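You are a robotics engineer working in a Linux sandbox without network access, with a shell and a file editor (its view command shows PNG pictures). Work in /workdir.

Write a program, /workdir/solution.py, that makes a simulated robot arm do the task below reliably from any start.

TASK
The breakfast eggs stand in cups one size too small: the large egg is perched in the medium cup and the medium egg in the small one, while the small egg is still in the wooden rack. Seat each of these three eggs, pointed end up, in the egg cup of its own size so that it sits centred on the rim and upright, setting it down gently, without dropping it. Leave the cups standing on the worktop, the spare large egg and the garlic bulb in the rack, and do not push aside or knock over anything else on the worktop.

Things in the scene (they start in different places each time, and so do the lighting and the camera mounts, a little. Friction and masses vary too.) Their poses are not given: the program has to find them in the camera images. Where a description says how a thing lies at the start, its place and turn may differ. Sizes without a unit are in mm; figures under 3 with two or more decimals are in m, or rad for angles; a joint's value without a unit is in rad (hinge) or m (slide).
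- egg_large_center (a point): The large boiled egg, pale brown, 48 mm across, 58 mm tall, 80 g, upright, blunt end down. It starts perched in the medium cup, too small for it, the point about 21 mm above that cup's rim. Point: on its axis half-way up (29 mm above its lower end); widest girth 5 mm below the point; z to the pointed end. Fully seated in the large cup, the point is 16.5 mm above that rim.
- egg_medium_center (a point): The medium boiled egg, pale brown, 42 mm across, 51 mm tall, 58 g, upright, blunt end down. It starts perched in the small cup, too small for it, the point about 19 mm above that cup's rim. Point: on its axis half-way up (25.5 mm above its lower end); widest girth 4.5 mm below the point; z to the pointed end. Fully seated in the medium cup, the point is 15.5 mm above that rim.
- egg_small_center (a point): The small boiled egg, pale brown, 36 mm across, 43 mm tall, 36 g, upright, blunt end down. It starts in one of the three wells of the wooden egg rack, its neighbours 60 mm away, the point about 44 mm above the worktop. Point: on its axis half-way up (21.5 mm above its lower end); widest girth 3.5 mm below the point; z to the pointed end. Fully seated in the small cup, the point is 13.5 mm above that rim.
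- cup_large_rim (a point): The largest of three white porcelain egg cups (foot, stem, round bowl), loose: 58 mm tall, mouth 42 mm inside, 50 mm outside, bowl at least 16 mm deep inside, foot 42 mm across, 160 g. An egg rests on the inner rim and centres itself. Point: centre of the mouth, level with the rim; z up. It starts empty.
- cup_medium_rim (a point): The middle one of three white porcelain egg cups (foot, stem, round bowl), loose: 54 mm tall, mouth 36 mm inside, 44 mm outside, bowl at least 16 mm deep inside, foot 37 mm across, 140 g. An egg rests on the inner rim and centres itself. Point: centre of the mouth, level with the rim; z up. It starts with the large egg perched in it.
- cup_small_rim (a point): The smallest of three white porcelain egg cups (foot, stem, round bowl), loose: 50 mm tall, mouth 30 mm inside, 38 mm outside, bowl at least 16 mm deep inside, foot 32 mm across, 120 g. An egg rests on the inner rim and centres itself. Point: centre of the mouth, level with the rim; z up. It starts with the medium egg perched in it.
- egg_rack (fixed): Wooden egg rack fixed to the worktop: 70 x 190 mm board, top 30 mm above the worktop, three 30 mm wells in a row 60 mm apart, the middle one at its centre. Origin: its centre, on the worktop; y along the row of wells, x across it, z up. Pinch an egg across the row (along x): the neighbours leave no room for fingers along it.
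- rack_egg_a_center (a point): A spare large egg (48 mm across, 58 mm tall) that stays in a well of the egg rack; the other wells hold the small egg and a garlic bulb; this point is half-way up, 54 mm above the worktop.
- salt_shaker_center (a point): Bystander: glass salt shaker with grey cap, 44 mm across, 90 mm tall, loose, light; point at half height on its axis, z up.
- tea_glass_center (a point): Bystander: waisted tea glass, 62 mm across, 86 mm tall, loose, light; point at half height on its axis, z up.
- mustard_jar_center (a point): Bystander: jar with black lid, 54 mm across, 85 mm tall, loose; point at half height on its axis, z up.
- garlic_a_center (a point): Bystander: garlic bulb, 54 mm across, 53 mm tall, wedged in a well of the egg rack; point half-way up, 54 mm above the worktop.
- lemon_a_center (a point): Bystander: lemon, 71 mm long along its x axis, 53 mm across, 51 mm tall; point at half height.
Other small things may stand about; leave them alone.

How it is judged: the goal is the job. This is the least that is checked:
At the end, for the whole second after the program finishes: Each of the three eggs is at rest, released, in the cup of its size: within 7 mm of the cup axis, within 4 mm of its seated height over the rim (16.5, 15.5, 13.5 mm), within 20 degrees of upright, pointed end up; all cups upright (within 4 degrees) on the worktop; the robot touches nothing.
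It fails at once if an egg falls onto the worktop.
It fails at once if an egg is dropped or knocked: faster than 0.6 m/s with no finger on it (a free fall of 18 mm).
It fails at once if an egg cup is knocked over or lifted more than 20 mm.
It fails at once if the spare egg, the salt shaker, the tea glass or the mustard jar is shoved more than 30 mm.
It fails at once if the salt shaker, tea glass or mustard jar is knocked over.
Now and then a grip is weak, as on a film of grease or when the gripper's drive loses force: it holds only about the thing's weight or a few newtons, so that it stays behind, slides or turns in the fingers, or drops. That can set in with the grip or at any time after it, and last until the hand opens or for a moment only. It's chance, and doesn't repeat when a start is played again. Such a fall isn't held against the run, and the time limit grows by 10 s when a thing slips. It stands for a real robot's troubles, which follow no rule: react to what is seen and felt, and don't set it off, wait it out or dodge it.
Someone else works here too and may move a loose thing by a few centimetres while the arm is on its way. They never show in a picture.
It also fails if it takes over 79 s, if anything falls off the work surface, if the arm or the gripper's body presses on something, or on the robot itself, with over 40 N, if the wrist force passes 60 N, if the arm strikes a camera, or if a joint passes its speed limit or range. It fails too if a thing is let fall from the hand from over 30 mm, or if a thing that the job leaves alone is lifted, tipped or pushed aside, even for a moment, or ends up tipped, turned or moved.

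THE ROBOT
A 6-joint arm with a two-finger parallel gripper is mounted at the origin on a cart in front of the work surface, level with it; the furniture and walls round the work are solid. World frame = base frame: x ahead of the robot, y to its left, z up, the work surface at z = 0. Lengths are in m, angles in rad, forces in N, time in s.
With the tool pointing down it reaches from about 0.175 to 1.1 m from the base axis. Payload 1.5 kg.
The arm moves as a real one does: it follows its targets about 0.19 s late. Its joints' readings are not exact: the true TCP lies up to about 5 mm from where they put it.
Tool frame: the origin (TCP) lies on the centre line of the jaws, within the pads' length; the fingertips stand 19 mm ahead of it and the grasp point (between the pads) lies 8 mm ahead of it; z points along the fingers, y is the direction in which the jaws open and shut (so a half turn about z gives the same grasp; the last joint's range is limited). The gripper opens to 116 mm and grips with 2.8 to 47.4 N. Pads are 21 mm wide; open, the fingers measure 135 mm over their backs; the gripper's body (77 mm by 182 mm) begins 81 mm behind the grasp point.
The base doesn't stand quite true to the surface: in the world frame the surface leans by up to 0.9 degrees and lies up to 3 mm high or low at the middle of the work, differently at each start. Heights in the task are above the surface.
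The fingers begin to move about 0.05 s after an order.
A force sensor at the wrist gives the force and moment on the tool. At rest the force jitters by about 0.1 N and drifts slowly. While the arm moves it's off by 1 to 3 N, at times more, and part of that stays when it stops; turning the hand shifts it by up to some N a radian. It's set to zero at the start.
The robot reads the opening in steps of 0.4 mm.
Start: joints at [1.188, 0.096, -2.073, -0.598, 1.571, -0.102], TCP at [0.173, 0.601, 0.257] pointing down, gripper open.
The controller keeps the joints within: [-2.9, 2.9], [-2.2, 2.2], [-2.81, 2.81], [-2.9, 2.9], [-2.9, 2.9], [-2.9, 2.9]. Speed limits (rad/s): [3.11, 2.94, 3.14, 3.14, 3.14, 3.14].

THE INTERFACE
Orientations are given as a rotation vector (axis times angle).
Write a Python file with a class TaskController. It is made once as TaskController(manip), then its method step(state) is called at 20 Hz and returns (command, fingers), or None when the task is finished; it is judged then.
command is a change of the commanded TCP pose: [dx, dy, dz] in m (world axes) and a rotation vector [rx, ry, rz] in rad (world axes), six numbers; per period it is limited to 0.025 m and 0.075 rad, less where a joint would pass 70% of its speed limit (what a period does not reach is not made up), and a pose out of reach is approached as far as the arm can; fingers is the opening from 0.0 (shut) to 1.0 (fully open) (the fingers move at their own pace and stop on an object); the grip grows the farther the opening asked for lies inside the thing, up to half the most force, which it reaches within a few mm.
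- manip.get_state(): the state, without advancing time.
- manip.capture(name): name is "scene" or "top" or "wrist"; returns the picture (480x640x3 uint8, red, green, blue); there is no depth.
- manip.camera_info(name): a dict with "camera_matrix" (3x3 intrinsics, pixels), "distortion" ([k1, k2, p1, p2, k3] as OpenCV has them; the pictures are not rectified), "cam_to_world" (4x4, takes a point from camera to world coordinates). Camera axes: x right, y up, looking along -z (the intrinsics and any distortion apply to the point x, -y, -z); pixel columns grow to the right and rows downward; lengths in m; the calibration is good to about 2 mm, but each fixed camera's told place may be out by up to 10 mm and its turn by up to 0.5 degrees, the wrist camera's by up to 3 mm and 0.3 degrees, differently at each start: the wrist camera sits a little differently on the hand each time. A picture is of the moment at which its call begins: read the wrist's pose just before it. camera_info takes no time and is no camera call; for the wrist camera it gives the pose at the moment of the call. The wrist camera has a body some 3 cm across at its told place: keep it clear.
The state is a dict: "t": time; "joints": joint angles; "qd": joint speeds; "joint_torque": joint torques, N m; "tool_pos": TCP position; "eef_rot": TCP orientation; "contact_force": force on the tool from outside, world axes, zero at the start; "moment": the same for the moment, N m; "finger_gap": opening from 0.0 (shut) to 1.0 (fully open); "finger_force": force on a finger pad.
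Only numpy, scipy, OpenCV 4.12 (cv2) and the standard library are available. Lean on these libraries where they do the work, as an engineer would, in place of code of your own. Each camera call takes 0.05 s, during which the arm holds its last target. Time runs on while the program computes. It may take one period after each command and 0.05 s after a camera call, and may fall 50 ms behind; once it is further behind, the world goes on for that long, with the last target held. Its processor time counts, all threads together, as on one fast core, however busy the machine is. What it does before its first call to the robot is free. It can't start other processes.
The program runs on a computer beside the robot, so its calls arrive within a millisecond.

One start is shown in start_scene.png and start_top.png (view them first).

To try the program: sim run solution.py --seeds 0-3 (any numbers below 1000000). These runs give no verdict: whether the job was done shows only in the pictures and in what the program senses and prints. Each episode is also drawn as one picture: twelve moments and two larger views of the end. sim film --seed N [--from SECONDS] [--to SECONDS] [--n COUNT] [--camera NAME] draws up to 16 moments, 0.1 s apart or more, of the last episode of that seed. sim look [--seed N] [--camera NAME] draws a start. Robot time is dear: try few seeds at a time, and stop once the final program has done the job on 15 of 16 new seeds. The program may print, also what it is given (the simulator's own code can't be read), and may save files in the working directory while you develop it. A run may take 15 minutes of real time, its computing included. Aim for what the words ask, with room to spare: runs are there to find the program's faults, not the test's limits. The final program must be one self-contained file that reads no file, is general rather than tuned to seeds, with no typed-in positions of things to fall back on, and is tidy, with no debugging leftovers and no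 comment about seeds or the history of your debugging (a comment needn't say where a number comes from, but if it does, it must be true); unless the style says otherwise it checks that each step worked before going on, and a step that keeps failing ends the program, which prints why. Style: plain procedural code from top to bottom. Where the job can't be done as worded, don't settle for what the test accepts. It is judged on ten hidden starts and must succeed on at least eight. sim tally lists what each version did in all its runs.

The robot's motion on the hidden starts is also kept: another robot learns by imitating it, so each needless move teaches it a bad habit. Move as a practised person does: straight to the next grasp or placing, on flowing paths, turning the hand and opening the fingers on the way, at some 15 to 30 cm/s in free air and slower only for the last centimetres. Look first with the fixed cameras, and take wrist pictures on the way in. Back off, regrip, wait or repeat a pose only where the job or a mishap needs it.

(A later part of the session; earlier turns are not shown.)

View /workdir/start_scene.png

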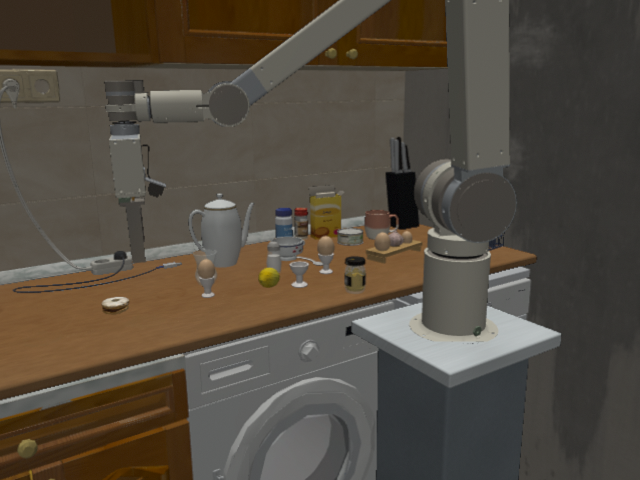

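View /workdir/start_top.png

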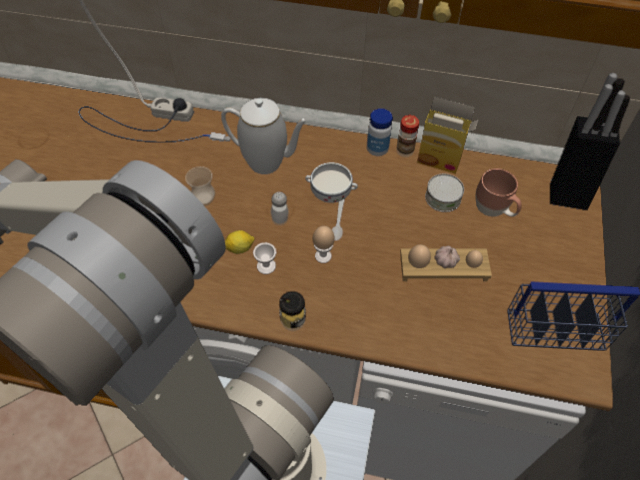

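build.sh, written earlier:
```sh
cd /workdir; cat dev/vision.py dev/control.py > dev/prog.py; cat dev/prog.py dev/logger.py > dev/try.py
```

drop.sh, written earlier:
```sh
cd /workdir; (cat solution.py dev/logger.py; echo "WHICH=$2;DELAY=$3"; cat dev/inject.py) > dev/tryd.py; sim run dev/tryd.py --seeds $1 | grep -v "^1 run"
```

```bash
cd /workdir && cat -n solution.py | sed -n 1,450p
```

```bash
cd /workdir && cat -n solution.py | sed -n 450,900p
```

```bash
cd /workdir && cat dev/build.sh dev/drop.sh; ls dev; sim tally | tail -40
```

```text
     1	"""Seats three boiled eggs, pointed end up, each in the egg cup of its own size.
     2	
     3	The fixed cameras give first guesses. On the way in, the wrist camera measures each egg and cup by
     4	fitting its known outline. The job itself (see job, near the end) is a generator that yields one
     5	command per period. Lengths are in m, angles in rad.
     6	"""
     7	from types import SimpleNamespace as Record
     8	
     9	import cv2
    10	import numpy as np
    11	from scipy.spatial.transform import Rotation
    12	
    13	cv2.setNumThreads(1)
    14	
    15	UP = np.array([0.0, 0.0, 1.0])
    16	
    17	# An egg is a half sphere (radius) below its widest girth and a half ellipsoid (tip) above it.
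    18	# Its place is always that of the girth's centre; start_z is the height of that at the start.
    19	# depth is how far the fingertips reach below the girth: as far as leaves them clear of rim and rack.
    20	EGGS = {"large": Record(radius=0.024, tip=0.034, depth=0.0085, start="medium", start_z=0.070),
    21	        "medium": Record(radius=0.021, tip=0.030, depth=0.0077, start="small", start_z=0.0645),
    22	        "small": Record(radius=0.018, tip=0.025, depth=0.0065, start="rack", start_z=0.0405)}
    23	CUPS = {"large": Record(height=0.058, inner=0.021, outer=0.025),
    24	        "medium": Record(height=0.054, inner=0.018, outer=0.022),
    25	        "small": Record(height=0.050, inner=0.015, outer=0.019)}
    26	SPARE_Z, WELL_PITCH = 0.049, 0.060
    27	CLUTTER_TOP = 0.108             # the things among the cups are all lower than this
    28	
    29	MAX_GAP, FINGERTIP, PAD_HALF_WIDTH = 0.116, 0.019, 0.0105
    30	REACH = (0.25, 0.90)            # things are looked for this far ahead of the base
    31	YAWS = (-1.5, 2.3)              # keeps the last joint within its range
    32	
    33	PERIOD = 0.05
    34	SPEED, ACCELERATION = 0.24, 1.0
    35	TURN_RATE, TILT_RATE, TURN_ACCELERATION = 1.05, 0.7, 4.0
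    36	CRUISE = 0.150                  # height of the pinch in transit: a held egg clears the clutter
    37	HOVER = 0.130                   # it goes no lower over a thing that it has not yet seen from close by
    38	LOOKOUT = 0.250                 # height of the pinch when searching
    39	PINCH = np.array([0.0, 0.0, 0.012])     # in the tool frame, roughly where an egg's girth is held
    40	OPEN_MARGIN, SQUEEZE = 0.018, 0.005
    41	UPRIGHT = np.radians(10)        # a seated egg that leans more than this is set right
    42	ATTEMPTS = 6
    43	GIVE_UP_TIME = 85.0
    44	
    45	
    46	class Failure(Exception):
    47	    """A step that cannot be completed."""
    48	
    49	
    50	# ---------------------------------------------------------------- geometry
    51	
    52	def unit(v):
    53	    return v / np.linalg.norm(v, axis=-1, keepdims=True)
    54	
    55	
    56	def limited(vector, most):
    57	    return vector * min(1.0, most / max(np.linalg.norm(vector), 1e-9))
    58	
    59	
    60	def apart(a, b):
    61	    """Horizontal distance."""
    62	    return np.linalg.norm((a - b)[..., :2], axis=-1)
    63	
    64	
    65	def at_height(place, z):
    66	    return np.append(place[:2], z)
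    67	
    68	
    69	def bearing(vector):
    70	    return np.arctan2(vector[1], vector[0])
    71	
    72	
    73	def lean_of(axis):
    74	    return np.arccos(np.clip(axis[2], -1, 1))
    75	
    76	
    77	def circle(count):
    78	    angle = np.arange(count) * 2 * np.pi / count
    79	    return np.stack([np.cos(angle), np.sin(angle), np.zeros(count)], axis=1)
    80	
    81	
    82	def hand_turn(angles):
    83	    """The hand pointing down: camera towards the yaw, and leaning that way by the pitch."""
    84	    yaw, pitch = angles
    85	    return Rotation.from_euler("xyz", [np.pi, pitch, yaw])
    86	
    87	
    88	def seat_height(egg, cup):
    89	    """Height of an egg's girth over the rim of a cup that it rests on."""
    90	    return np.sqrt(egg.radius ** 2 - cup.inner ** 2)
    91	
    92	
    93	def in_reach(points):
    94	    return (points[..., 0] > REACH[0]) & (np.hypot(points[..., 0], points[..., 1]) < REACH[1])
    95	
    96	
    97	def egg_outline(eye, centre, axis, egg, count):
    98	    """Points on the silhouette of an egg (or of many: centre may be n x 3) seen from eye."""
    99	    centre = centre[..., None, :]
   100	    distance = np.linalg.norm(eye - centre, axis=-1, keepdims=True)
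   101	    back = (eye - centre) / distance
   102	    side = unit(np.array([0.0, 1.0, 0.0]) - back * back[..., 1:2])
   103	    ring, sine = circle(count), egg.radius / distance
   104	    normal = (ring[:, :1] * side + ring[:, 1:2] * np.cross(back, side)) * np.sqrt(1 - sine ** 2) + sine * back
   105	    along = np.maximum(normal @ axis, 0)[..., None]
   106	    stretch = egg.tip ** 2 - egg.radius ** 2
   107	    support = egg.radius ** 2 * normal + stretch * along * axis
   108	    return centre + support / np.sqrt(egg.radius ** 2 + stretch * along ** 2)
   109	
   110	
   111	def outward(loop):
   112	    """Outward normals of closed loops of pixels."""
   113	    normal = unit(np.roll(loop, -1, axis=-2) - np.roll(loop, 1, axis=-2))[..., ::-1] * [1, -1]
   114	    spokes = loop - loop.mean(axis=-2, keepdims=True)
   115	    return normal * np.sign((normal * spokes).sum(axis=-1, keepdims=True))
   116	
   117	
   118	# ---------------------------------------------------------------- pictures
   119	
   120	def make_view(picture, info, state):
   121	    """A picture with its camera model, the hand's pose, and masks of worktop and eggshell colour."""
   122	    red, green, blue = cv2.split(cv2.log(cv2.GaussianBlur(picture.astype(np.float32), (0, 0), 0.8) + 2))
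   123	    warmth = red - blue
   124	    brown = cv2.absdiff(red - green, 0.42 * warmth) < 0.09
   125	    wood = warmth[::6, ::6][(brown & (warmth > 0.5) & (warmth < 0.9))[::6, ::6]]
   126	    tint = warmth - (float(np.median(wood)) if wood.size else 0.7)      # zero on the worktop
   127	    return Record(image=picture.astype(np.float32), tint=tint, clear=np.ones(tint.shape, np.uint8),
   128	                  worktop=cv2.erode((brown & (np.abs(tint) < 0.09)).astype(np.uint8), np.ones((5, 5))),
   129	                  shell=(brown & (tint > -0.45) & (tint < -0.07)).astype(np.uint8),
   130	                  focal=np.diag(info["camera_matrix"])[:2], centre=info["camera_matrix"][:2, 2],
   131	                  k1=info["distortion"][0], origin=info["cam_to_world"][:3, 3],
   132	                  axes=info["cam_to_world"][:3, :3] * [1, -1, -1],
   133	                  hand=state["tool_pos"], turn=Rotation.from_rotvec(state["eef_rot"]).as_matrix())
   134	
   135	
   136	def project(view, points):
   137	    local = (points - view.origin) @ view.axes
   138	    xy = local[..., :2] / np.maximum(local[..., 2:], 1e-3)
   139	    r2 = np.minimum((xy ** 2).sum(axis=-1, keepdims=True), 2.0)
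   140	    return xy * (1 + view.k1 * r2) * view.focal + view.centre
   141	
   142	
   143	def on_plane(view, pixels, z):
   144	    """Points at height z seen at the pixels; far away for pixels that look above that plane."""
   145	    xy = (pixels - view.centre) / view.focal
   146	    xy = xy / (1 + view.k1 * (xy ** 2).sum(axis=-1, keepdims=True))
   147	    rays = np.concatenate([xy, np.ones_like(xy[..., :1])], axis=-1) @ view.axes.T
   148	    return view.origin + rays * (z - view.origin[2]) / np.minimum(rays[..., 2:], -1e-3)
   149	
   150	
   151	def sample(image, pixels):
   152	    """Values of an image at an array of pixels; zero outside it."""
   153	    grid = pixels.reshape(-1, pixels.shape[-2], 2).astype(np.float32)
   154	    mode = cv2.INTER_NEAREST if image.dtype == np.uint8 else cv2.INTER_LINEAR
   155	    return cv2.remap(image, grid, None, mode).reshape(pixels.shape[:-1] + image.shape[2:])
   156	
   157	
   158	def hide(view, points, clear):
   159	    """Strikes what lies behind the hull of the points from a mask of what is in sight."""
   160	    return cv2.fillConvexPoly(clear, cv2.convexHull(project(view, points).astype(np.int32)), 0)
   161	
   162	
   163	def hide_hand(view, gap):
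   164	    for side in (1, -1):
   165	        finger = [(x, side * (gap / 2 + y), z) for x in (-0.011, 0.011) for y in (0, 0.012) for z in (0.02, -0.07)]
   166	        hide(view, view.hand + np.array(finger) @ view.turn.T, view.clear)
   167	    view.clear[int(project(view, view.hand + view.turn @ [0.011, 0, -0.055])[1]):] = 0
   168	
   169	
   170	def share_in_sight(view, place, radius):
   171	    return sample(view.clear, project(view, place + radius * circle(24))).mean()
   172	
   173	
   174	# ---------------------------------------------------------------- fitting outlines
   175	
   176	def find_edges(view, pixels, normals, span, polarity):
   177	    """Place and strength of the greatest step within span pixels along each normal.
   178	
   179	    The step is one from eggshell to any other colour or, given a polarity, one in brightness with that sign."""
   180	    offsets = np.arange(-span - 1, span + 1.01, 0.25)
   181	    line = pixels[:, None] + offsets[:, None] * normals[:, None]
   182	    profile = sample(view.image, line)
   183	    step = cv2.blur(profile[:, 6:] - profile[:, :-6], (3, 1))
   184	    if polarity is None:
   185	        colour = profile[:, 3:-3]
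   186	        shading = colour * step.mean(axis=2, keepdims=True) / (colour.mean(axis=2, keepdims=True) + 10)
   187	        strength = np.linalg.norm(step, axis=2) + 3 * np.linalg.norm(step - shading, axis=2)
   188	        strength *= sample(view.tint, line[:, 3:-3] - 2.2 * normals[:, None]) > -0.45
   189	    else:
   190	        strength = step.sum(axis=2) * np.reshape(polarity, (-1, 1))
   191	    strength *= sample(view.clear, line[:, 3:-3] + 2 * normals[:, None])
   192	    best = strength.argmax(axis=1)
   193	    peak = (best > 0) & (best < strength.shape[1] - 1)
   194	    return pixels + offsets[best + 3, None] * normals, strength.max(axis=1) * peak
   195	
   196	
   197	def fit_edges(view, model, normals_of, start, spread, spans, polarity=None):
   198	    """Fits the parameters of model (parameters -> pixels) to edges in the picture.
   199	
   200	    spread is how far each parameter is expected to lie from start. Returns the parameters, the
   201	    share of the model that is in sight, and by how many pixels each point in sight misses an edge."""
   202	    steps, identity = np.zeros(len(start)), np.eye(len(start))
   203	    for span in spans:
   204	        pixels = model(start + steps * spread)
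   205	        normals = normals_of(pixels)
   206	        seen = sample(view.clear, pixels + 2 * normals) & sample(view.clear, pixels - 2 * normals) > 0
   207	        edges, strength = find_edges(view, pixels, normals, span, polarity)
   208	        found = seen & (strength > 20)
   209	        weight = found * np.minimum(strength / 60, 1) ** 2
   210	        miss = ((pixels - edges) * normals).sum(axis=1)
   211	        moved = np.array([model(start + (steps + 0.01 * e) * spread) for e in identity])
   212	        slope = ((moved - pixels) * normals).sum(axis=2).T / 0.01
   213	        change = np.zeros(len(start))
   214	        for scale in (span, span / 2, span / 4, span / 4):          # stray edges count less and less
   215	            trust = weight / np.hypot(1, (miss + slope @ change) / scale)
   216	            change = np.linalg.lstsq(np.vstack([slope * trust[:, None], 0.3 * identity]),
   217	                                     -np.concatenate([miss * trust, 0.3 * steps]), rcond=None)[0]
   218	        steps, miss = steps + change, miss + slope @ change
   219	    return start + steps * spread, seen.mean(), np.where(found, np.abs(miss), np.inf)[seen if seen.any() else slice(None)]
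   220	
   221	
   222	# Edges of a finger in mm (x, y outward from the pad's face, z): from, to, and the side that is air.
   223	FINGER_EDGES = (((8, 0, 18.65), (-8, 0, 18.65), (0, -1, 1)),
   224	                ((10.2, 5, 19), (10.2, 8, 19), (1, 0, 1)),
   225	                ((10.2, 8.87, 15), (10.2, 10.7, -50), (1, 1, 0)),
   226	                ((-10.5, 0, 14), (-10.5, 0, -24), (-1, -1, 0)),
   227	                ((-10.5, 1, -36.2), (-10.5, 2.5, -36.2), (-1, 0, -1)),
   228	                ((-10.2, 2.8, -39), (-10.2, 2.8, -47), (-1, -1, 0)))
   229	# Mean shift and turn of the wrist camera from its told pose, as measured from these edges.
   230	USUAL_MOUNT_ERROR = np.array([0.0007, 0.001, 0.0024, -0.0018, -0.0055, -0.0006])
   231	
   232	
   233	def fit_mount(view, gap):
   234	    """The wrist camera's true pose on the hand, from the outline of the fingers in its picture."""
   235	    mirror = np.array([[1, 1, 1], [1, -1, 1]])
   236	    points = np.array([(np.linspace(a, b, 10) / 1000 + [0, gap / 2, 0]) * m for m in mirror for a, b, _ in FINGER_EDGES])
   237	    air = np.array([side * m for m in mirror for _, _, side in FINGER_EDGES])
   238	
   239	    def mount(error):
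   240	        return Record(origin=(view.origin - view.hand) @ view.turn + error[:3],
   241	                      axes=Rotation.from_rotvec(error[3:]).as_matrix() @ view.turn.T @ view.axes,
   242	                      k1=view.k1, focal=view.focal, centre=view.centre)
   243	
   244	    usual = mount(USUAL_MOUNT_ERROR)
   245	    pixels = project(usual, points)
   246	    normals = unit(pixels[:, -1:] - pixels[:, :1])[..., ::-1] * [1, -1]
   247	    beside = project(usual, points + 1e-4 * air[:, None]) - pixels
   248	    normals = (normals * np.sign((normals * beside).sum(axis=-1, keepdims=True))).reshape(-1, 2)
   249	    error, _, misses = fit_edges(view, lambda e: project(mount(e), points).reshape(-1, 2), lambda _: normals,
   250	                                 USUAL_MOUNT_ERROR, np.repeat([0.0012, 0.0012], 3), (13, 8, 4, 2), polarity=1)
   251	    return mount(error), np.mean(misses < 0.8)
   252	
   253	
   254	def fit_egg(view, egg, centre, axis, least_match, size_spread=0.03, tilt_spread=1e-4, span=0.25):
   255	    """Refines an egg's pose from its silhouette; None unless the thing there looks like an egg."""
   256	    distance = np.linalg.norm(centre - view.origin)
   257	    sight, tilts = np.linalg.svd((centre - view.origin)[None])[2], np.linalg.svd(axis[None])[2][1:]
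   258	
   259	    def pose(p):
   260	        return centre + p[:3] @ sight, unit(axis + p[3:] @ tilts)
   261	
   262	    def outline(p):
   263	        return project(view, egg_outline(view.origin, *pose(p), egg, 64))
   264	
   265	    size = egg.radius * view.focal[0] / distance
   266	    spread = np.array([size_spread * distance, 0.015, 0.015, tilt_spread, tilt_spread])
   267	    spans = (max(span * size, 3), max(0.4 * span * size, 2), 1.5)
   268	    best, seen, misses = fit_edges(view, outline, outward, np.zeros(5), spread, spans)
   269	    loop, match = outline(best), np.mean(misses < 0.8)
   270	    rings = loop.mean(axis=0) + np.array([0.15, 0.4, 0.65, 0.88])[:, None, None] * (loop - loop.mean(axis=0))
   271	    clear = sample(view.clear, rings) > 0
   272	    if seen < 0.5 or match < least_match or not clear[1].any() or not clear[3].any():
   273	        return None
   274	    light = sample(view.image, rings)[..., 0]
   275	    dome = np.median(light[:2][clear[:2]]) / np.percentile(light[3][clear[3]], 35)      # eggs darken to the edge
   276	    shell = sample(view.shell, rings)[:3][clear[:3]].mean()
   277	    if dome < 1.12 or shell < 0.6:
   278	        return None
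   279	    return Record(centre=pose(best)[0], axis=pose(best)[1], seen=seen, match=match, shell=shell,
   280	                  closeness=np.mean(np.exp(-(misses / 0.5) ** 2)))
   281	
   282	
   283	def fit_loose_egg(view, egg, centre, axis):
   284	    """Refines the pose of an egg that may have turned.
   285	
   286	    An outline hardly tells a lean from its mirror image about the line of sight, so both are tried."""
   287	    def merit(fit):
   288	        return fit.closeness - 0.1 * lean_of(fit.axis) if fit else -np.inf
   289	
   290	    best = fit_egg(view, egg, centre, axis, 0.75, tilt_spread=0.15, span=0.07)
   291	    if merit(best) < 0.78:
   292	        best = max(best, fit_egg(view, egg, centre, axis, 0.75, tilt_spread=0.2), key=merit)
   293	        centre, axis = (best.centre, best.axis) if best else (centre, axis)
   294	        back = unit(view.origin - centre)
   295	        mirrored = 2 * (axis @ back) * back - axis
   296	        best = max(best, fit_egg(view, egg, centre, mirrored, 0.75, tilt_spread=0.2, span=0.12), key=merit)
   297	    return best
   298	
   299	
   300	def find_eggs(view, egg, z, least_match, near=None, within=np.inf, axes=(UP,), tries=3, **spreads):
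   301	    """Eggs of about this size with their girth at about height z, the best match first."""
   302	    middle = on_plane(view, view.centre, z) if near is None else near
   303	    size = egg.radius * view.focal[0] / min(np.linalg.norm(middle - view.origin), 1.5)
   304	    stride, core = max(1, int(size / 7)), (int(1.1 * size) | 1,) * 2
   305	    shell = cv2.blur((view.shell & view.clear).astype(np.float32), core)[::stride, ::stride]
   306	    clear = cv2.blur(view.clear.astype(np.float32), core)[::stride, ::stride]
   307	    pixels = np.argwhere((shell > 0.65 * clear) & (clear > 0.4))[:, ::-1] * float(stride)
   308	    centres = on_plane(view, pixels, z)
   309	    centres = centres[in_reach(centres) & (apart(centres, middle) < within)]
   310	    if not len(centres):
   311	        return []
   312	    centres = centres[::1 + len(centres) // 3000]
   313	    scores = []
   314	    for axis in axes:
   315	        loops = project(view, egg_outline(view.origin, centres, axis, egg, 20))
   316	        across = outward(loops) * max(1.2, size / 9)
   317	        step = np.log((sample(view.image, loops + across) + 10) / (sample(view.image, loops - across) + 10))
   318	        contrast = np.abs(step[..., 1]) + 3 * np.abs(step[..., 0] - step[..., 2])
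   319	        seen = sample(view.clear, loops + across) & sample(view.clear, loops - across)
   320	        scores.append((np.tanh(contrast / 0.35) * seen).sum(axis=1) / np.maximum(seen.sum(axis=1), 14))
   321	    scores, pixels, eggs = np.array(scores), project(view, centres), []
   322	    for _ in range(tries):
   323	        if scores.max() < 0.4:
   324	            break
   325	        nearby = np.linalg.norm(pixels - pixels[scores.max(axis=0).argmax()], axis=1) < size
   326	        local = scores * nearby
   327	        fits = [fit_egg(view, egg, centres[local[k].argmax()], axes[k], least_match, **spreads)
   328	                for k in np.argsort(-local.max(axis=1))[:4]]
   329	        eggs += sorted(filter(None, fits), key=lambda e: 0.1 * lean_of(e.axis) - e.closeness)[:1]
   330	        scores[:, nearby] = 0
   331	    return sorted(eggs, key=lambda e: -e.match)
   332	
   333	
   334	def find_cup(view, cup, near, within, height_spread=1e-5):
   335	    """An empty cup about level with near: a white disc with a bright rim. None if there is none."""
   336	    cell = 0.001 if within < 0.1 else 0.0018
   337	    steps = np.arange(-within - 0.032, within + 0.032, cell)
   338	    plane = near + np.stack([*np.meshgrid(steps, steps), np.zeros((len(steps),) * 2)], axis=-1)
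   339	    pixels = project(view, plane)
   340	    clear = sample(view.clear, pixels).astype(np.float32)
   341	    white = (sample(view.tint, pixels) < -0.33) * clear
   342	    blue = np.log(sample(np.ascontiguousarray(view.image[..., 2]), pixels) + 10)
   343	    disc = cv2.getStructuringElement(cv2.MORPH_ELLIPSE, (int(0.009 / cell) | 1,) * 2)
   344	    ridge = np.clip(cv2.morphologyEx(blue, cv2.MORPH_TOPHAT, disc) / 0.08, 0, 1) * white
   345	    span = np.arange(-int(0.032 / cell), int(0.032 / cell) + 1) * cell
   346	    radius = np.hypot(*np.meshgrid(span, span))
   347	
   348	    def share(image, inner, outer, least_in_sight):
   349	        ring = ((radius >= inner) & (radius <= outer)).astype(np.float32)
   350	        return cv2.filter2D(image, -1, ring) / np.maximum(cv2.filter2D(clear, -1, ring), least_in_sight * ring.sum())
   351	
   352	    score = (share(white, 0, cup.inner, 0.2) * (0.7 * share(ridge, cup.inner + 0.0008, cup.outer - 0.0012, 0.4)
   353	                                                + 0.3 * share(clear - white, cup.outer + 0.002, cup.outer + 0.005, 0.4)))
   354	    score[~in_reach(plane) | (apart(plane, near) > within)] = 0
   355	    best = np.unravel_index(score.argmax(), score.shape)
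   356	    if score[best] < 0.55:
   357	        return None
   358	    edges = 0.988 * np.array([cup.inner, cup.outer])[:, None, None] * circle(48)     # mean radii of a 16-sided rim
   359	    rim, seen, misses = fit_edges(view, lambda p: project(view, p + edges).reshape(-1, 2),
   360	                                  lambda loops: outward(loops.reshape(2, -1, 2)).reshape(-1, 2), plane[best],
   361	                                  np.array([0.01, 0.01, height_spread]), (3, 2), np.repeat([1, -1], 48))
   362	    match = np.mean(misses < 1.2)
   363	    return Record(centre=rim, seen=seen, match=match, score=score[best]) if match > 0.5 else None
   364	
   365	
   366	# ---------------------------------------------------------------- where things are
   367	
   368	def new_belief(centre, support=None, axis=UP, measured=False, loose=False):
   369	    """What is known of an egg or a cup.
   370	
   371	    support: the cup or rack an egg is in; measured: by the wrist camera; loose: it may have turned;
   372	    checked: it has just been seen from close by; misses: pictures in a row that should have shown it."""
   373	    return Record(centre=centre, support=support, axis=axis, measured=measured, loose=loose, checked=False, misses=0)
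   374	
   375	
   376	def spot_eggs(view, egg, z, near=None, within=np.inf):
   377	    """Eggs in a fixed camera's picture, each taken to be at height z: place, radius, and if in a cup."""
   378	    spotted = []
   379	    for found in find_eggs(view, egg, z, 0.55, near, within, tries=7 if near is None else 5, size_spread=0.1):
   380	        centre = on_plane(view, project(view, found.centre), z)
   381	        radius = egg.radius * np.linalg.norm(centre - view.origin) / np.linalg.norm(found.centre - view.origin)
   382	        under = centre - np.linspace(0.035, 0.065, 8)[:, None, None] * UP + 0.003 * circle(6)
   383	        in_cup = np.mean(sample(view.tint, project(view, under)) < -0.33) > 0.6
   384	        if found.shell > 0.85:
   385	            spotted.append(Record(centre=centre, radius=radius, in_cup=in_cup, match=found.match))
   386	    return spotted
   387	
   388	
   389	def survey(top, scene):
   390	    """First guesses, from the fixed cameras, of the eggs, the rack's row and the empty cup."""
   391	    world = Record(eggs=dict.fromkeys(EGGS), cups=dict.fromkeys(CUPS))
   392	    perched = Record(radius=0.0225, tip=0.032)          # between the large and the medium egg
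   393	    from_top = spot_eggs(top, perched, 0.067)
   394	    for spotted in (spot_eggs(scene, perched, 0.067), from_top):
   395	        in_cups = [e for e in spotted if e.in_cup and e.match > 0.68][:2]
   396	        divide = np.mean([e.radius for e in in_cups]) if len(in_cups) == 2 else 0.022
   397	        for e in in_cups:
   398	            name = "large" if e.radius > divide else "medium"
   399	            world.eggs[name] = new_belief(at_height(e.centre, EGGS[name].start_z), EGGS[name].start)
   400	
   401	    pairs = []
   402	    for spare in [e for e in from_top if not e.in_cup and e.match > 0.7 and e.radius > 0.0215]:
   403	        spare_centre = on_plane(top, project(top, spare.centre), SPARE_Z)
   404	        for small in spot_eggs(top, EGGS["small"], EGGS["small"].start_z, spare_centre, 2.2 * WELL_PITCH):
   405	            wells = apart(spare_centre, small.centre) / WELL_PITCH
   406	            if not small.in_cup and min(abs(wells - 1), abs(wells - 2)) < 0.15:
   407	                sizes = abs(small.radius - EGGS["small"].radius) + abs(spare.radius - EGGS["large"].radius)
   408	                pairs.append((small.match + spare.match - 100 * sizes, small.centre, spare_centre))
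   409	    if not pairs:
   410	        raise Failure("the eggs in the rack are not to be seen")
   411	    _, world.well, world.spare = max(pairs, key=lambda pair: pair[0])
   412	    world.row = bearing(world.spare - world.well)
   413	    world.eggs["small"] = new_belief(world.well, "rack")
   414	
   415	    cup = find_cup(top, CUPS["large"], on_plane(top, top.centre, CUPS["large"].height), 0.4)
   416	    if cup and cup.match > 0.7 and not any(e and apart(e.centre, cup.centre) < 0.05 for e in world.eggs.values()):
   417	        world.cups["large"] = new_belief(cup.centre)
   418	    return world
   419	
   420	
   421	def is_another_egg(world, name, place):
   422	    others = [e.centre for other, e in world.eggs.items() if other != name and e and e.measured]
   423	    return any(apart(place, other) < 0.035 for other in others + [world.spare])
   424	
   425	
   426	def note_sighting(view, belief, found, radius):
   427	    """Updates a belief from a wrist picture in which the thing was found, or should have been."""
   428	    if found:
   429	        belief.centre, belief.measured, belief.misses = found.centre, True, 0
   430	        belief.checked = apart(view.hand, found.centre) < 0.14
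   431	    elif share_in_sight(view, belief.centre, radius) > 0.6:
   432	        belief.misses += 1
   433	        belief.checked &= belief.misses < 2
   434	
   435	
   436	def track_egg(view, world, name):
   437	    """Measures an egg again where it was, or else looks whether it has been moved."""
   438	    egg, belief, found = EGGS[name], world.eggs[name], None
   439	    if belief and belief.loose:
   440	        found = fit_loose_egg(view, egg, belief.centre, belief.axis)
   441	    elif belief and belief.measured:
   442	        found = fit_egg(view, egg, belief.centre, UP, 0.7, span=0.15)
   443	    if not found or np.linalg.norm(found.centre - belief.centre) > 0.008:
   444	        z = belief.centre[2] if belief else egg.start_z
   445	        if belief and belief.support == "rack":
   446	            candidates = find_eggs(view, egg, z, 0.7, belief.centre, 0.04, (belief.axis,))
   447	        elif belief and (belief.loose or belief.measured and belief.misses < 4):
   448	            candidates = find_eggs(view, egg, z, 0.86, belief.centre, 0.08, (belief.axis,))
   449	        else:
   450	            candidates = find_eggs(view, egg, z, 0.88)
```

```text
   450	            candidates = find_eggs(view, egg, z, 0.88)
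   451	        found = next((e for e in candidates
   452	                      if abs(e.centre[2] - z) < 0.016 and not is_another_egg(world, name, e.centre)), None)
   453	    if found and not belief:
   454	        belief = world.eggs[name] = new_belief(found.centre, egg.start)
   455	    if belief:
   456	        note_sighting(view, belief, found, egg.radius)
   457	    if found:
   458	        belief.axis = found.axis
   459	
   460	
   461	def track_cup(view, world, name):
   462	    """Measures an empty cup again; its height only from a sharp picture of most of the rim."""
   463	    cup, belief = CUPS[name], world.cups[name]
   464	    if belief and belief.misses < 4:
   465	        found = find_cup(view, cup, belief.centre, 0.07)
   466	    else:
   467	        found = find_cup(view, cup, on_plane(view, view.centre, cup.height), 0.27)
   468	    if found and found.seen > 0.65:
   469	        again = find_cup(view, cup, found.centre, 0.006, height_spread=0.003)
   470	        found = again if again and again.match > 0.8 and abs(again.centre[2] - cup.height) < 0.015 else found
   471	    if found and belief and belief.measured and apart(found.centre, belief.centre) < 0.005:
   472	        sound = found.match > 0.6 and found.seen > 0.35
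   473	    elif found:
   474	        others = [b.centre for other, b in (*world.cups.items(), *world.eggs.items()) if other != name and b and b.measured]
   475	        sound = (found.score > 0.72 and (found.seen > 0.8 or found.seen > 0.42 and found.match > 0.75)
   476	                 and all(apart(found.centre, other) > 0.035 for other in others))
   477	    found = found if found and sound else None
   478	    if found and not belief:
   479	        belief = world.cups[name] = new_belief(found.centre)
   480	    if belief:
   481	        note_sighting(view, belief, found, cup.outer)
   482	
   483	
   484	def find_stray_egg(view, world, name, least_match):
   485	    """An egg in any attitude, in a cup, in the rack's free well or on the worktop; None if not in the picture."""
   486	    egg = EGGS[name]
   487	    leaning = [UP] + [np.cos(lean) * UP + np.sin(lean) * way for lean in (0.8, 1.6) for way in circle(8)]
   488	    lying = [unit(way - 0.15 * UP) for way in circle(8)]
   489	    places = [(size, b.centre + seat_height(egg, CUPS[size]) * UP, 0.02, leaning)
   490	              for size, b in world.cups.items() if b and CUPS[size].inner < egg.radius]
   491	    places += [("rack", world.well, 0.02, leaning)] * (name == "small")
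   492	    places += [(None, on_plane(view, view.centre, egg.radius), np.inf, lying + [UP])]
   493	    for support, near, within, axes in places:
   494	        if support and is_another_egg(world, name, near):
   495	            continue
   496	        for e in find_eggs(view, egg, near[2], least_match, near, within, axes, 1 if support else 4, tilt_spread=0.3):
   497	            if abs(e.centre[2] - near[2]) < 0.06 * np.linalg.norm(e.centre - view.origin) \
   498	                    and not is_another_egg(world, name, e.centre):
   499	                return new_belief(e.centre, support, e.axis, measured=True, loose=True)
   500	    return None
   501	
   502	
   503	def lookouts(world, place):
   504	    """Where to hold the hand, one after the other, to look for a thing that was expected at place."""
   505	    known = [b.centre for b in (*world.eggs.values(), *world.cups.values()) if b and apart(b.centre, place) > 0.1]
   506	    return [at_height(p, LOOKOUT) for p in [place] + sorted(known, key=lambda p: apart(p, place))[:3]]
   507	
   508	
   509	# ---------------------------------------------------------------- room for the hand
   510	
   511	def hand_points(opening):
   512	    """Points on and just round the open hand, in the tool frame, and how much a clash at each matters."""
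   513	    fingers = [(x, side * (opening / 2 + y), z, weight) for side in (1, -1) for x in (-0.014, 0, 0.014)
   514	               for y, weight in ((0.006, 0.5), (0.017, 0.3), (0.026, 0.1)) for z in (0.018, -0.002, -0.032)]
   515	    slides = [(x, side * (opening / 2 + y), -0.052, 0.5)
   516	              for side in (1, -1) for x in (-0.014, 0.014) for y in (0.03, 0.055)]
   517	    body = [(x, y, z, 0.5) for x in (-0.045, -0.015, 0.015, 0.045) for y in np.linspace(-0.1, 0.1, 9) for z in (-0.07, -0.1)]
   518	    camera = [(x, y, z, 0.5) for x in (0.075, 0.105) for y in (-0.015, 0.01, 0.035) for z in (-0.135, -0.18)]
   519	    table = np.array(fingers + slides + body + camera)
   520	    return table[:, :3], table[:, 3]
   521	
   522	
   523	def occupied(arm, world, place, points):
   524	    """Which points are in another cup, or in a column that no picture shows to be partly over bare worktop."""
   525	    columns = points * [1, 1, 0] + np.linspace(0.12, 1, 4)[:, None, None] * np.minimum(points[:, 2:], 0.076) * UP
   526	    own = np.vstack([at_height(place, z) + 0.028 * circle(12) for z in (0, place[2] + 0.022)])
   527	    seen, free = np.zeros(len(points), bool), np.zeros(len(points), bool)
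   528	    for view in [v for v in arm.views if apart(v.origin, place) < 0.25][-10:]:
   529	        pixels = project(view, columns)
   530	        clear = sample(hide(view, own, view.clear.copy()), pixels) > 0
   531	        seen |= clear.all(axis=0)
   532	        free |= (clear & (sample(view.worktop, pixels) > 0)).any(axis=0)
   533	    taken = seen & ~free
   534	    for other in (*world.cups.values(), *world.eggs.values()):
   535	        if other and other.measured and apart(other.centre, place) > 0.045:
   536	            taken |= (apart(points, other.centre) < 0.026) & (points[:, 2] < other.centre[2] + 0.04)
   537	    return taken
   538	
   539	
   540	def crowding(arm, world, place, pinch, opening, choices):
   541	    """For each (yaw, pitch), how much of the hand would be where something stands."""
   542	    local, weights = hand_points(opening)
   543	    points = place + np.array([hand_turn(angles).apply(local - pinch) for angles in choices])
   544	    low = points[..., 2] < CLUTTER_TOP
   545	    clash = np.zeros(low.shape)
   546	    clash[low] = occupied(arm, world, place, points[low])
   547	    return clash @ weights
   548	
   549	
   550	def arm_allows(place, angles):
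   551	    """False where the last joint would run out, or the wrist would lean into the arm's base or the wall."""
   552	    yaw, pitch = angles
   553	    lean = np.sin(pitch) * np.array([np.cos(yaw), np.sin(yaw)])
   554	    return (YAWS[0] <= yaw <= YAWS[1] and abs(yaw - bearing(place)) < 2.75
   555	            and lean @ unit(place[:2]) > -0.12 and (lean[0] < 0.1 or place[0] + 0.4 * lean[0] < 0.72))
   556	
   557	
   558	def best_angles(arm, world, place, pinch, egg, choices, costs, current):
   559	    """The cheapest of the choices of (yaw, pitch), counting lack of room; the current one unless it is clearly worse."""
   560	    allowed = np.array([arm_allows(place, angles) for angles in choices])
   561	    choices, costs = np.array(choices)[allowed], np.array(costs)[allowed]
   562	    clashes = crowding(arm, world, place, pinch, 2 * egg.radius + OPEN_MARGIN, choices)
   563	    costs = costs + 3.0 * np.maximum(clashes - 0.15, 0)
   564	    if current is not None:
   565	        costs[np.abs(choices - current).sum(axis=1).argmin()] -= 0.6
   566	    return choices[costs.argmin()]
   567	
   568	
   569	def yaws_round(yaw):
   570	    return yaw + np.arange(-22, 23) * np.pi / 18
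   571	
   572	
   573	def yaw_to_see(place, destination, yaw):
   574	    """The yaw nearest to the given one at which a held egg does not hide the way to the destination."""
   575	    ahead = bearing(destination - place)
   576	    return min((y for y in yaws_round(yaw) if np.cos(y - ahead) > -0.25 and arm_allows(place, (y, 0))),
   577	               key=lambda y: abs(y - yaw), default=yaw)
   578	
   579	
   580	def plan_grasp(arm, world, name, preferred, current):
   581	    """The hand's (yaw, pitch) for gripping an egg, and where between the pads its girth is to be."""
   582	    egg, belief = EGGS[name], world.eggs[name]
   583	    lean, pinch = lean_of(belief.axis), (FINGERTIP - egg.depth) * UP
   584	    if belief.support == "rack":
   585	        ahead = bearing(world.cups[name].centre - belief.centre)
   586	        yaws = [y for y in world.row + np.pi * np.arange(-1, 3) if arm_allows(belief.centre, (y, 0))]
   587	        return np.array([min(yaws, key=lambda y: abs(y - preferred) - 0.5 * np.cos(y - ahead)), 0.0]), pinch
   588	    if not belief.measured:
   589	        return np.array([preferred, 0.0]), pinch
   590	    if lean < 1.5 * UPRIGHT and belief.support != name:
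   591	        yaws = yaws_round(preferred)
   592	        choices = [(yaw, 0) for yaw in yaws]
   593	        return best_angles(arm, world, belief.centre, pinch, egg, choices, np.abs(yaws - preferred), current), pinch
   594	
   595	    # The jaws close across a leaning egg. Righting it is shared between this pitch and that of setting it down.
   596	    # A shallow grip, off centre where there is room, keeps the corners of the tilted pads clear of the rim.
   597	    most = min(lean / 2, 0.38) if belief.support else min(lean - 0.6, 0.8)
   598	    choices = [(bearing(belief.axis) + k * np.pi, pitch * (-1) ** k)
   599	               for k in range(-1, 3) for pitch in np.linspace(0, max(most, 0), 5)]
   600	    costs = [0.3 * abs(yaw - preferred) - 4 * abs(pitch) for yaw, pitch in choices]
   601	    angles = best_angles(arm, world, belief.centre, PINCH, egg, choices, costs, current)
   602	    across = 0.0 if belief.support else -0.005 * np.sign(np.cos(angles[0] - bearing(belief.axis)))
   603	    return angles, np.array([across, 0.0, FINGERTIP - 0.0055])
   604	
   605	
   606	def plan_setting_down(arm, world, name, held, seat, start_yaw, current):
   607	    """The hand's (yaw, pitch) that brings a held egg as near to upright as there is room for."""
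   608	    egg = EGGS[name]
   609	    if not world.cups[name].measured:
   610	        return np.array([start_yaw, 0.0])
   611	    needed = np.arctan2(-held.axis[0], -held.axis[2])
   612	    pitches = np.clip(needed, -0.85, 0.85) * np.linspace(1, 0, 7) if abs(needed) > 0.7 * UPRIGHT else np.zeros(1)
   613	    below = ((FINGERTIP - held.centre[2]) * np.cos(pitches)
   614	             + PAD_HALF_WIDTH * np.abs(np.sin(pitches)) - held.centre[0] * np.sin(pitches))
   615	    pitches = pitches[(below < seat_height(egg, CUPS[name]) - 0.0012) | (pitches == 0)][:4]
   616	    choices = [(yaw, pitch) for yaw in yaws_round(start_yaw) for pitch in pitches]
   617	    costs = [abs(yaw - start_yaw) + 8 * abs(needed - pitch) for yaw, pitch in choices]
   618	    return best_angles(arm, world, seat, held.centre, egg, choices, costs, current)
   619	
   620	
   621	# ---------------------------------------------------------------- moving the hand
   622	
   623	def sensed(arm, point):
   624	    """Where a point of the hand is now."""
   625	    return arm.state["tool_pos"] + Rotation.from_rotvec(arm.state["eef_rot"]).apply(point)
   626	
   627	
   628	def aimed(arm, point):
   629	    """Where a point of the hand will be once the arm has caught up with its commands."""
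   630	    return arm.position + arm.sag + hand_turn(arm.angles).apply(point)
   631	
   632	
   633	def gap_of(state):
   634	    return state["finger_gap"] * MAX_GAP
   635	
   636	
   637	def drive(arm, velocity=np.zeros(3), rates=np.zeros(2), pivot=PINCH):
   638	    """One command that moves the pivot at this velocity and turns the hand about it at these rates."""
   639	    now = arm.manip.get_state()["t"]
   640	    if now > GIVE_UP_TIME:
   641	        raise Failure("out of time")
   642	    # Time spent on a picture is made up over the next few periods, so that the speed stays even.
   643	    dt = np.clip(now + PERIOD - arm.clock, PERIOD, 1.35 * PERIOD)
   644	    arm.clock = max(arm.clock + dt, now - PERIOD)
   645	    arm.velocity = arm.velocity + limited(velocity - arm.velocity, ACCELERATION * dt)
   646	    arm.rates = arm.rates + limited(rates - arm.rates, TURN_ACCELERATION * dt)
   647	    before, after = hand_turn(arm.angles), hand_turn(arm.angles + arm.rates * dt)
   648	    shift = arm.velocity * dt + before.apply(pivot) - after.apply(pivot)
   649	    arm.position, arm.angles = arm.position + shift, arm.angles + arm.rates * dt
   650	    arm.trail = arm.trail[-11:] + [(now, arm.position)]
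   651	    yield np.append(shift, (after * before.inv()).as_rotvec()), float(np.clip(arm.opening / MAX_GAP, 0, 1))
   652	
   653	    # The arm follows about a quarter of a second late; what then remains is friction and sag.
   654	    times, positions = zip(*arm.trail)
   655	    recent = np.array(positions)[np.maximum(np.searchsorted(times, arm.state["t"] - np.arange(0.14, 0.36, 0.05)) - 1, 0)]
   656	    if np.linalg.norm(recent[0] - recent[-1]) < 0.008:
   657	        arm.sag = arm.sag + 0.15 * (limited(arm.state["tool_pos"] - recent.mean(axis=0), 0.012) - arm.sag)
   658	
   659	
   660	def steer(arm, goal, angles, pivot=PINCH, creep=0.02, floor=0.0):
   661	    """One period along an arch: up to cruising height, across, and straight down on to the goal.
   662	
   663	    It goes no lower than floor. Returns how far the commands still are from the goal."""
   664	    here = aimed(arm, pivot)
   665	    across, turns = (goal - here) * [1, 1, 0], angles - arm.angles
   666	    distance = np.linalg.norm(across)
   667	    remaining = distance + np.abs(turns) @ [0.02, 0.01]
   668	    funnel = goal[2] + 0.5 * np.sqrt(max(remaining - 0.0025, 0))
   669	    climb = max(min(funnel, max(CRUISE, here[2], goal[2])), floor) - here[2]
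   670	    free = 1.0 if here[2] > CRUISE - 0.015 else np.clip(1 - (climb - 0.015) / 0.03, 0, 1)
   671	    velocity = limited(across / 0.13, free * min(SPEED, np.sqrt(0.9 * ACCELERATION * distance)))
   672	    vertical = min(0.2, abs(climb) / 0.11, np.sqrt(1.2 * ACCELERATION * abs(climb)))
   673	    velocity[2] = vertical if climb > 0 else -min(vertical, creep + 2.8 * (here[2] - goal[2]))
   674	    velocity = limited(velocity, SPEED)
   675	
   676	    if abs(turns[0]) > 0.5:         # a large turn is made with the hand upright
   677	        turns = np.array([turns[0] * (abs(arm.angles[1]) < 0.15), -arm.angles[1]])
   678	    rates = np.sign(turns) * np.minimum(np.abs(turns) / 0.13, np.sqrt(TURN_ACCELERATION * np.abs(turns)))
   679	    rates = limited(np.clip(rates, [-TURN_RATE, -TILT_RATE], [TURN_RATE, TILT_RATE]), free * TURN_RATE)
   680	    base_rate = (here[0] * velocity[1] - here[1] * velocity[0]) / (here[:2] @ here[:2])
   681	    rates[0] = np.clip(rates[0], base_rate - 1.35, base_rate + 1.35)        # the last joint's speed
   682	    yield from drive(arm, velocity, rates, pivot)
   683	    return np.linalg.norm(goal - aimed(arm, pivot)) + 0.02 * np.abs(angles - arm.angles).sum()
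   684	
   685	
   686	def stop_descent(arm):
   687	    """Takes back the part of a descent that the arm has not yet made."""
   688	    back = np.clip(arm.state["tool_pos"][2] - arm.position[2] - arm.sag[2], 0, 0.02) * UP
   689	    arm.position, arm.velocity, arm.rates = arm.position + back, np.zeros(3), np.zeros(2)
   690	    yield np.append(back, np.zeros(3)), float(arm.opening / MAX_GAP)
   691	
   692	
   693	def look(arm, camera="wrist"):
   694	    state, info = arm.manip.get_state(), arm.manip.camera_info(camera)
   695	    view = make_view(arm.manip.capture(camera), info, state)
   696	    if camera == "wrist":
   697	        if arm.mount_match < 0.9 and state["finger_force"] < 0.1:
   698	            mount, match = fit_mount(view, gap_of(state))
   699	            if match > arm.mount_match:
   700	                arm.mount, arm.mount_match = mount, match
   701	        view.origin, view.axes = view.hand + view.turn @ arm.mount.origin, view.turn @ arm.mount.axes
   702	        hide_hand(view, gap_of(state))
   703	        arm.last_picture = state["t"]
   704	        if not arm.views or np.linalg.norm(view.origin - arm.views[-1].origin) > 0.025:
   705	            arm.views = arm.views[-39:] + [view]
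   706	    return view
   707	
   708	
   709	def picture_due(arm):
   710	    return arm.state["t"] - arm.last_picture > 0.19
   711	
   712	
   713	def pushed_up(arm):
   714	    """How much more the hand is being pushed up than in the last half second."""
   715	    return arm.forces[-1] - np.median(arm.forces)
   716	
   717	
   718	# ---------------------------------------------------------------- the job
   719	
   720	def go_on_searching(arm, world, search, belief, goal, offset):
   721	    """Sends the hand to the next lookout once it has come to a place and seen nothing. False if none is left."""
   722	    search.waited += np.linalg.norm(offset) < 0.012
   723	    if search.waited > 5:
   724	        if search.tour is None:
   725	            past_the_fingers = at_height(goal, CRUISE) - 0.05 * hand_turn((arm.angles[0], 0)).apply([1, 0, 0])
   726	            search.tour = [past_the_fingers] + lookouts(world, past_the_fingers)
   727	        else:
   728	            search.tour = search.tour[1:]
   729	        search.waited = 0
   730	        if belief:
   731	            belief.misses += 2
   732	    return search.tour != []
   733	
   734	
   735	def approach(arm, world, name):
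   736	    """Brings the open fingers round an egg, watching it on the way. Returns the pinch, or None if that fails."""
   737	    egg, yaw, angles, pinch = EGGS[name], arm.angles[0], None, PINCH
   738	    if world.eggs[name] and world.cups[name] and not world.cups[name].measured:
   739	        yaw = yaw_to_see(world.eggs[name].centre, world.cups[name].centre, yaw)
   740	    search, replan = Record(tour=None, waited=0), True
   741	    while True:
   742	        belief = world.eggs[name]
   743	        checked, high = belief and belief.checked, aimed(arm, pinch)[2] > CRUISE - 0.035
   744	        if belief and (angles is None or high and replan):
   745	            angles, pinch = plan_grasp(arm, world, name, yaw, angles)
   746	        if high:
   747	            arm.opening = 2 * egg.radius + OPEN_MARGIN
   748	        if search.tour and not (belief and belief.measured and belief.misses == 0):
   749	            goal = search.tour[0]
   750	        elif belief:
   751	            goal = belief.centre
   752	        else:
   753	            goal = at_height((world.eggs["medium"] or world.cups["large"] or world.eggs["small"]).centre, LOOKOUT)
   754	        floor = 0.0 if checked else HOVER
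   755	        left = yield from steer(arm, goal, np.array([yaw, 0.0]) if angles is None else angles, pinch, floor=floor)
   756	        offset = sensed(arm, pinch) - at_height(goal, max(goal[2], floor))
   757	
   758	        if not checked:
   759	            if not go_on_searching(arm, world, search, belief, goal, offset):
   760	                if belief and belief.loose:
   761	                    return None
   762	                raise Failure(f"the {name} egg is not to be seen")
   763	        elif offset[2] < 0.04 and pushed_up(arm) > 8:
   764	            print(f"The fingers have touched something beside the {name} egg.")
   765	            return None
   766	        elif left < 0.002 and np.all(np.abs(hand_turn(angles).inv().apply(offset)) < [0.004, 0.0025, 0.003]):
   767	            return pinch
   768	
   769	        replan = picture_due(arm) and (not checked or np.linalg.norm(offset) > 0.012)
   770	        if replan:
   771	            view = look(arm)
   772	            track_egg(view, world, name)
   773	            if name == "large" and view.hand[2] > CRUISE - 0.02:        # the next things needed are in sight too
   774	                if len(arm.views) % 2:
   775	                    track_cup(view, world, "large")
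   776	                else:
   777	                    track_egg(view, world, "medium")
   778	
   779	
   780	def grip(arm, world, name, pinch):
   781	    """Closes the fingers on an egg. Returns its pose in the hand, or None if the grip is not sound."""
   782	    egg, belief = EGGS[name], world.eggs[name]
   783	    arm.opening = 2 * egg.radius - SQUEEZE
   784	    deadline = arm.state["t"] + 0.7
   785	    while arm.state["finger_force"] < 12:
   786	        if arm.state["t"] > deadline:
   787	            print(f"The grip on the {name} egg is weak or empty.")
   788	            return None
   789	        yield from steer(arm, belief.centre, arm.angles, pinch)
   790	    if not -0.003 < gap_of(arm.state) - 2 * egg.radius < 0.006:
   791	        print(f"What the fingers hold is not as wide as the {name} egg.")
   792	        return None
   793	    if belief.support == "rack":
   794	        world.well = belief.centre
   795	    elif belief.support:
   796	        rim = belief.centre - seat_height(egg, CUPS[belief.support]) * UP
   797	        if lean_of(belief.axis) > 0.5 and world.cups[belief.support]:
   798	            rim = world.cups[belief.support].centre
   799	        world.cups[belief.support] = new_belief(rim, measured=True)
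   800	        world.cups[belief.support].checked = belief.support == name
   801	    turn = Rotation.from_rotvec(arm.state["eef_rot"]).inv()
   802	    centre, axis = turn.apply(belief.centre - arm.state["tool_pos"]) * [1, 0, 1], turn.apply(belief.axis)
   803	    return Record(centre=centre, axis=axis, sightings=[(centre, axis)] * 2, width=gap_of(arm.state))
   804	
   805	
   806	def still_held(arm, held):
   807	    return gap_of(arm.state) > held.width - 0.003
   808	
   809	
   810	def watch_held_egg(view, egg, held):
   811	    """Follows an egg that slides or turns in the fingers, and strikes it from what is in sight."""
   812	    found = fit_loose_egg(view, egg, view.hand + view.turn @ held.centre, view.turn @ held.axis)
   813	    if found and found.closeness > 0.7:
   814	        held.sightings = held.sightings[-2:] + [((found.centre - view.hand) @ view.turn, found.axis @ view.turn)]
   815	        held.centre, axis = np.median(held.sightings, axis=0)
   816	        held.axis = unit(axis)
   817	    hide(view, egg_outline(view.origin, view.hand + view.turn @ held.centre, view.turn @ held.axis, egg, 24), view.clear)
   818	
   819	
   820	def carry(arm, world, name, held):
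   821	    """Takes an egg to just above its seat, watching it and the cup. Returns the seat, or None if the egg is lost."""
   822	    egg, yaw, plan = EGGS[name], arm.angles[0], None
   823	    search, replan = Record(tour=None, waited=0), True
   824	    while still_held(arm, held):
   825	        belief = world.cups[name]
   826	        checked, high = belief and belief.checked, aimed(arm, held.centre)[2] > CRUISE - 0.035
   827	        if belief:
   828	            seat = belief.centre + seat_height(egg, CUPS[name]) * UP
   829	            if plan is None or high and replan:
   830	                plan = plan_setting_down(arm, world, name, held, seat, yaw, plan)
   831	        if search.tour and not (belief and belief.measured and belief.misses == 0):
   832	            goal = search.tour[0]
   833	        elif belief:
   834	            goal = seat + (0.0015 + 0.003 * abs(plan[1])) * UP
   835	        else:
   836	            goal = at_height((world.eggs["medium"] or world.eggs["small"]).centre, CRUISE + 0.04)
   837	            yaw = yaw_to_see(world.eggs[name].centre, goal, yaw)
   838	        angles = plan if checked else np.array([plan[0] if belief else yaw, 0.0])
   839	        floor = 0.0 if checked else HOVER
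   840	        left = yield from steer(arm, goal, angles, held.centre, creep=0.007, floor=floor)
   841	        offset = sensed(arm, held.centre) - at_height(goal, max(goal[2], floor))
   842	
   843	        if not checked:
   844	            if not go_on_searching(arm, world, search, belief, goal, offset):
   845	                raise Failure(f"the {name} cup is not to be seen")
   846	        elif left < 0.0012 or np.linalg.norm(offset) < 0.03 and arm.velocity[2] < 0 and pushed_up(arm) > 8:
   847	            return seat
   848	
   849	        replan = picture_due(arm) and (not checked or np.linalg.norm(offset) > 0.015)
   850	        if replan:
   851	            view = look(arm)
   852	            watch_held_egg(view, egg, held)
   853	            track_cup(view, world, name)
   854	    print(f"The {name} egg has slipped from the fingers.")
   855	    return None
   856	
   857	
   858	def set_down(arm, name, held, seat):
   859	    """Lowers an egg until the cup is felt to bear it. False if something stops it well above its seat."""
   860	    while still_held(arm, held):
   861	        above = sensed(arm, held.centre)[2] - seat[2]
   862	        if pushed_up(arm) > (1.3 if above < 0.003 else 4):
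   863	            if above > 0.006:
   864	                print(f"The {name} egg has touched down above its seat.")
   865	                yield from stop_descent(arm)
   866	                return False
   867	            break
   868	        if above < -0.0025:
   869	            break
   870	        yield from drive(arm, -0.006 * UP, pivot=held.centre)
   871	    return True
   872	
   873	
   874	def let_go(arm, name):
   875	    width = 2 * EGGS[name].radius
   876	    arm.opening = width + OPEN_MARGIN
   877	    yield from stop_descent(arm)
   878	    deadline = arm.state["t"] + 1.5
   879	    while gap_of(arm.state) < width + 0.004:
   880	        if arm.state["t"] > deadline:
   881	            raise Failure("the fingers do not open")
   882	        yield from drive(arm)
   883	
   884	
   885	def inspect(arm, world, name, seat):
   886	    """Looks at an egg as the hand rises from it. Returns how it sits in its cup, or None if it is not there."""
   887	    belief, above, sightings = world.eggs[name], at_height(aimed(arm, PINCH), CRUISE), []
   888	    for wait in (5, 3, 3):
   889	        for _ in range(wait):
   890	            yield from steer(arm, above, arm.angles)
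   891	        found = fit_loose_egg(look(arm), EGGS[name], belief.centre, belief.axis)
   892	        if found and apart(found.centre, seat) < 0.006 and abs(found.centre[2] - seat[2]) < 0.006:
   893	            sightings.append(found)
   894	            if lean_of(found.axis) < UPRIGHT:
   895	                break
   896	    if not sightings:
   897	        return None
   898	    return new_belief(sightings[-1].centre, name, sightings[-1].axis, measured=True, loose=True)
   899	
   900
```

```text
cd /workdir; cat solution.py dev/logger.py > dev/try.py
cd /workdir; (cat solution.py dev/logger.py; echo "WHICH=$2;DELAY=$3"; cat dev/inject.py) > dev/tryd.py; sim run dev/tryd.py --seeds $1 | grep -v "^1 run"
build.sh
control.py
drop.sh
fing.py
fing2.py
geo.py
inject.py
ld.py
logger.py
p0.py
p1.py
pics.py
plot.py
prog.py
show.py
tam.py
tcr.py
tcup.py
tocc.py
try.py
tryd.py
tsv.py
tv.py
tv2.py
tv3.py
tv4.py
tv5.py
tv6.py
vision.py
version 1, dev/p0.py: 1 runs, on seeds 0; peak wrist force 0 N, highest fall 0 mm, largest shift of a thing to be left alone 0 mm
version 2, dev/p1.py: 6 runs, on seeds 0-3,5,8; peak wrist force 1 N, highest fall 0 mm, largest shift of a thing to be left alone 0 mm
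version 3, dev/try.py: 1 runs, on seeds 0; peak wrist force 4 N, highest fall 0 mm, largest shift of a thing to be left alone 0 mm
version 4, dev/try.py: 4 runs, on seeds 1-4; peak wrist force 65 N, highest fall 0 mm, largest shift of a thing to be left alone 0 mm
version 5, dev/try.py: 1 runs, on seeds 4; peak wrist force 65 N, highest fall 0 mm, largest shift of a thing to be left alone 0 mm
version 6, dev/try.py: 2 runs, on seeds 1,4; peak wrist force 10 N, highest fall 0 mm, largest shift of a thing to be left alone 0 mm
version 7, dev/try.py: 8 runs, on seeds 5-12; peak wrist force 9 N, highest fall 0 mm, largest shift of a thing to be left alone 0 mm
version 8, dev/try.py: 4 runs, on seeds 5-6,8,11; peak wrist force 5 N, highest fall 0 mm, largest shift of a thing to be left alone 0 mm
version 9, dev/tryd.py: 1 runs, on seeds 7; peak wrist force 4 N, highest fall 0 mm, largest shift of a thing to be left alone 0 mm
version 10, dev/tryd.py: 1 runs, on seeds 6; peak wrist force 3 N, highest fall 51 mm, largest shift of a thing to be left alone 0 mm
The program as it stands hasn't run.
```

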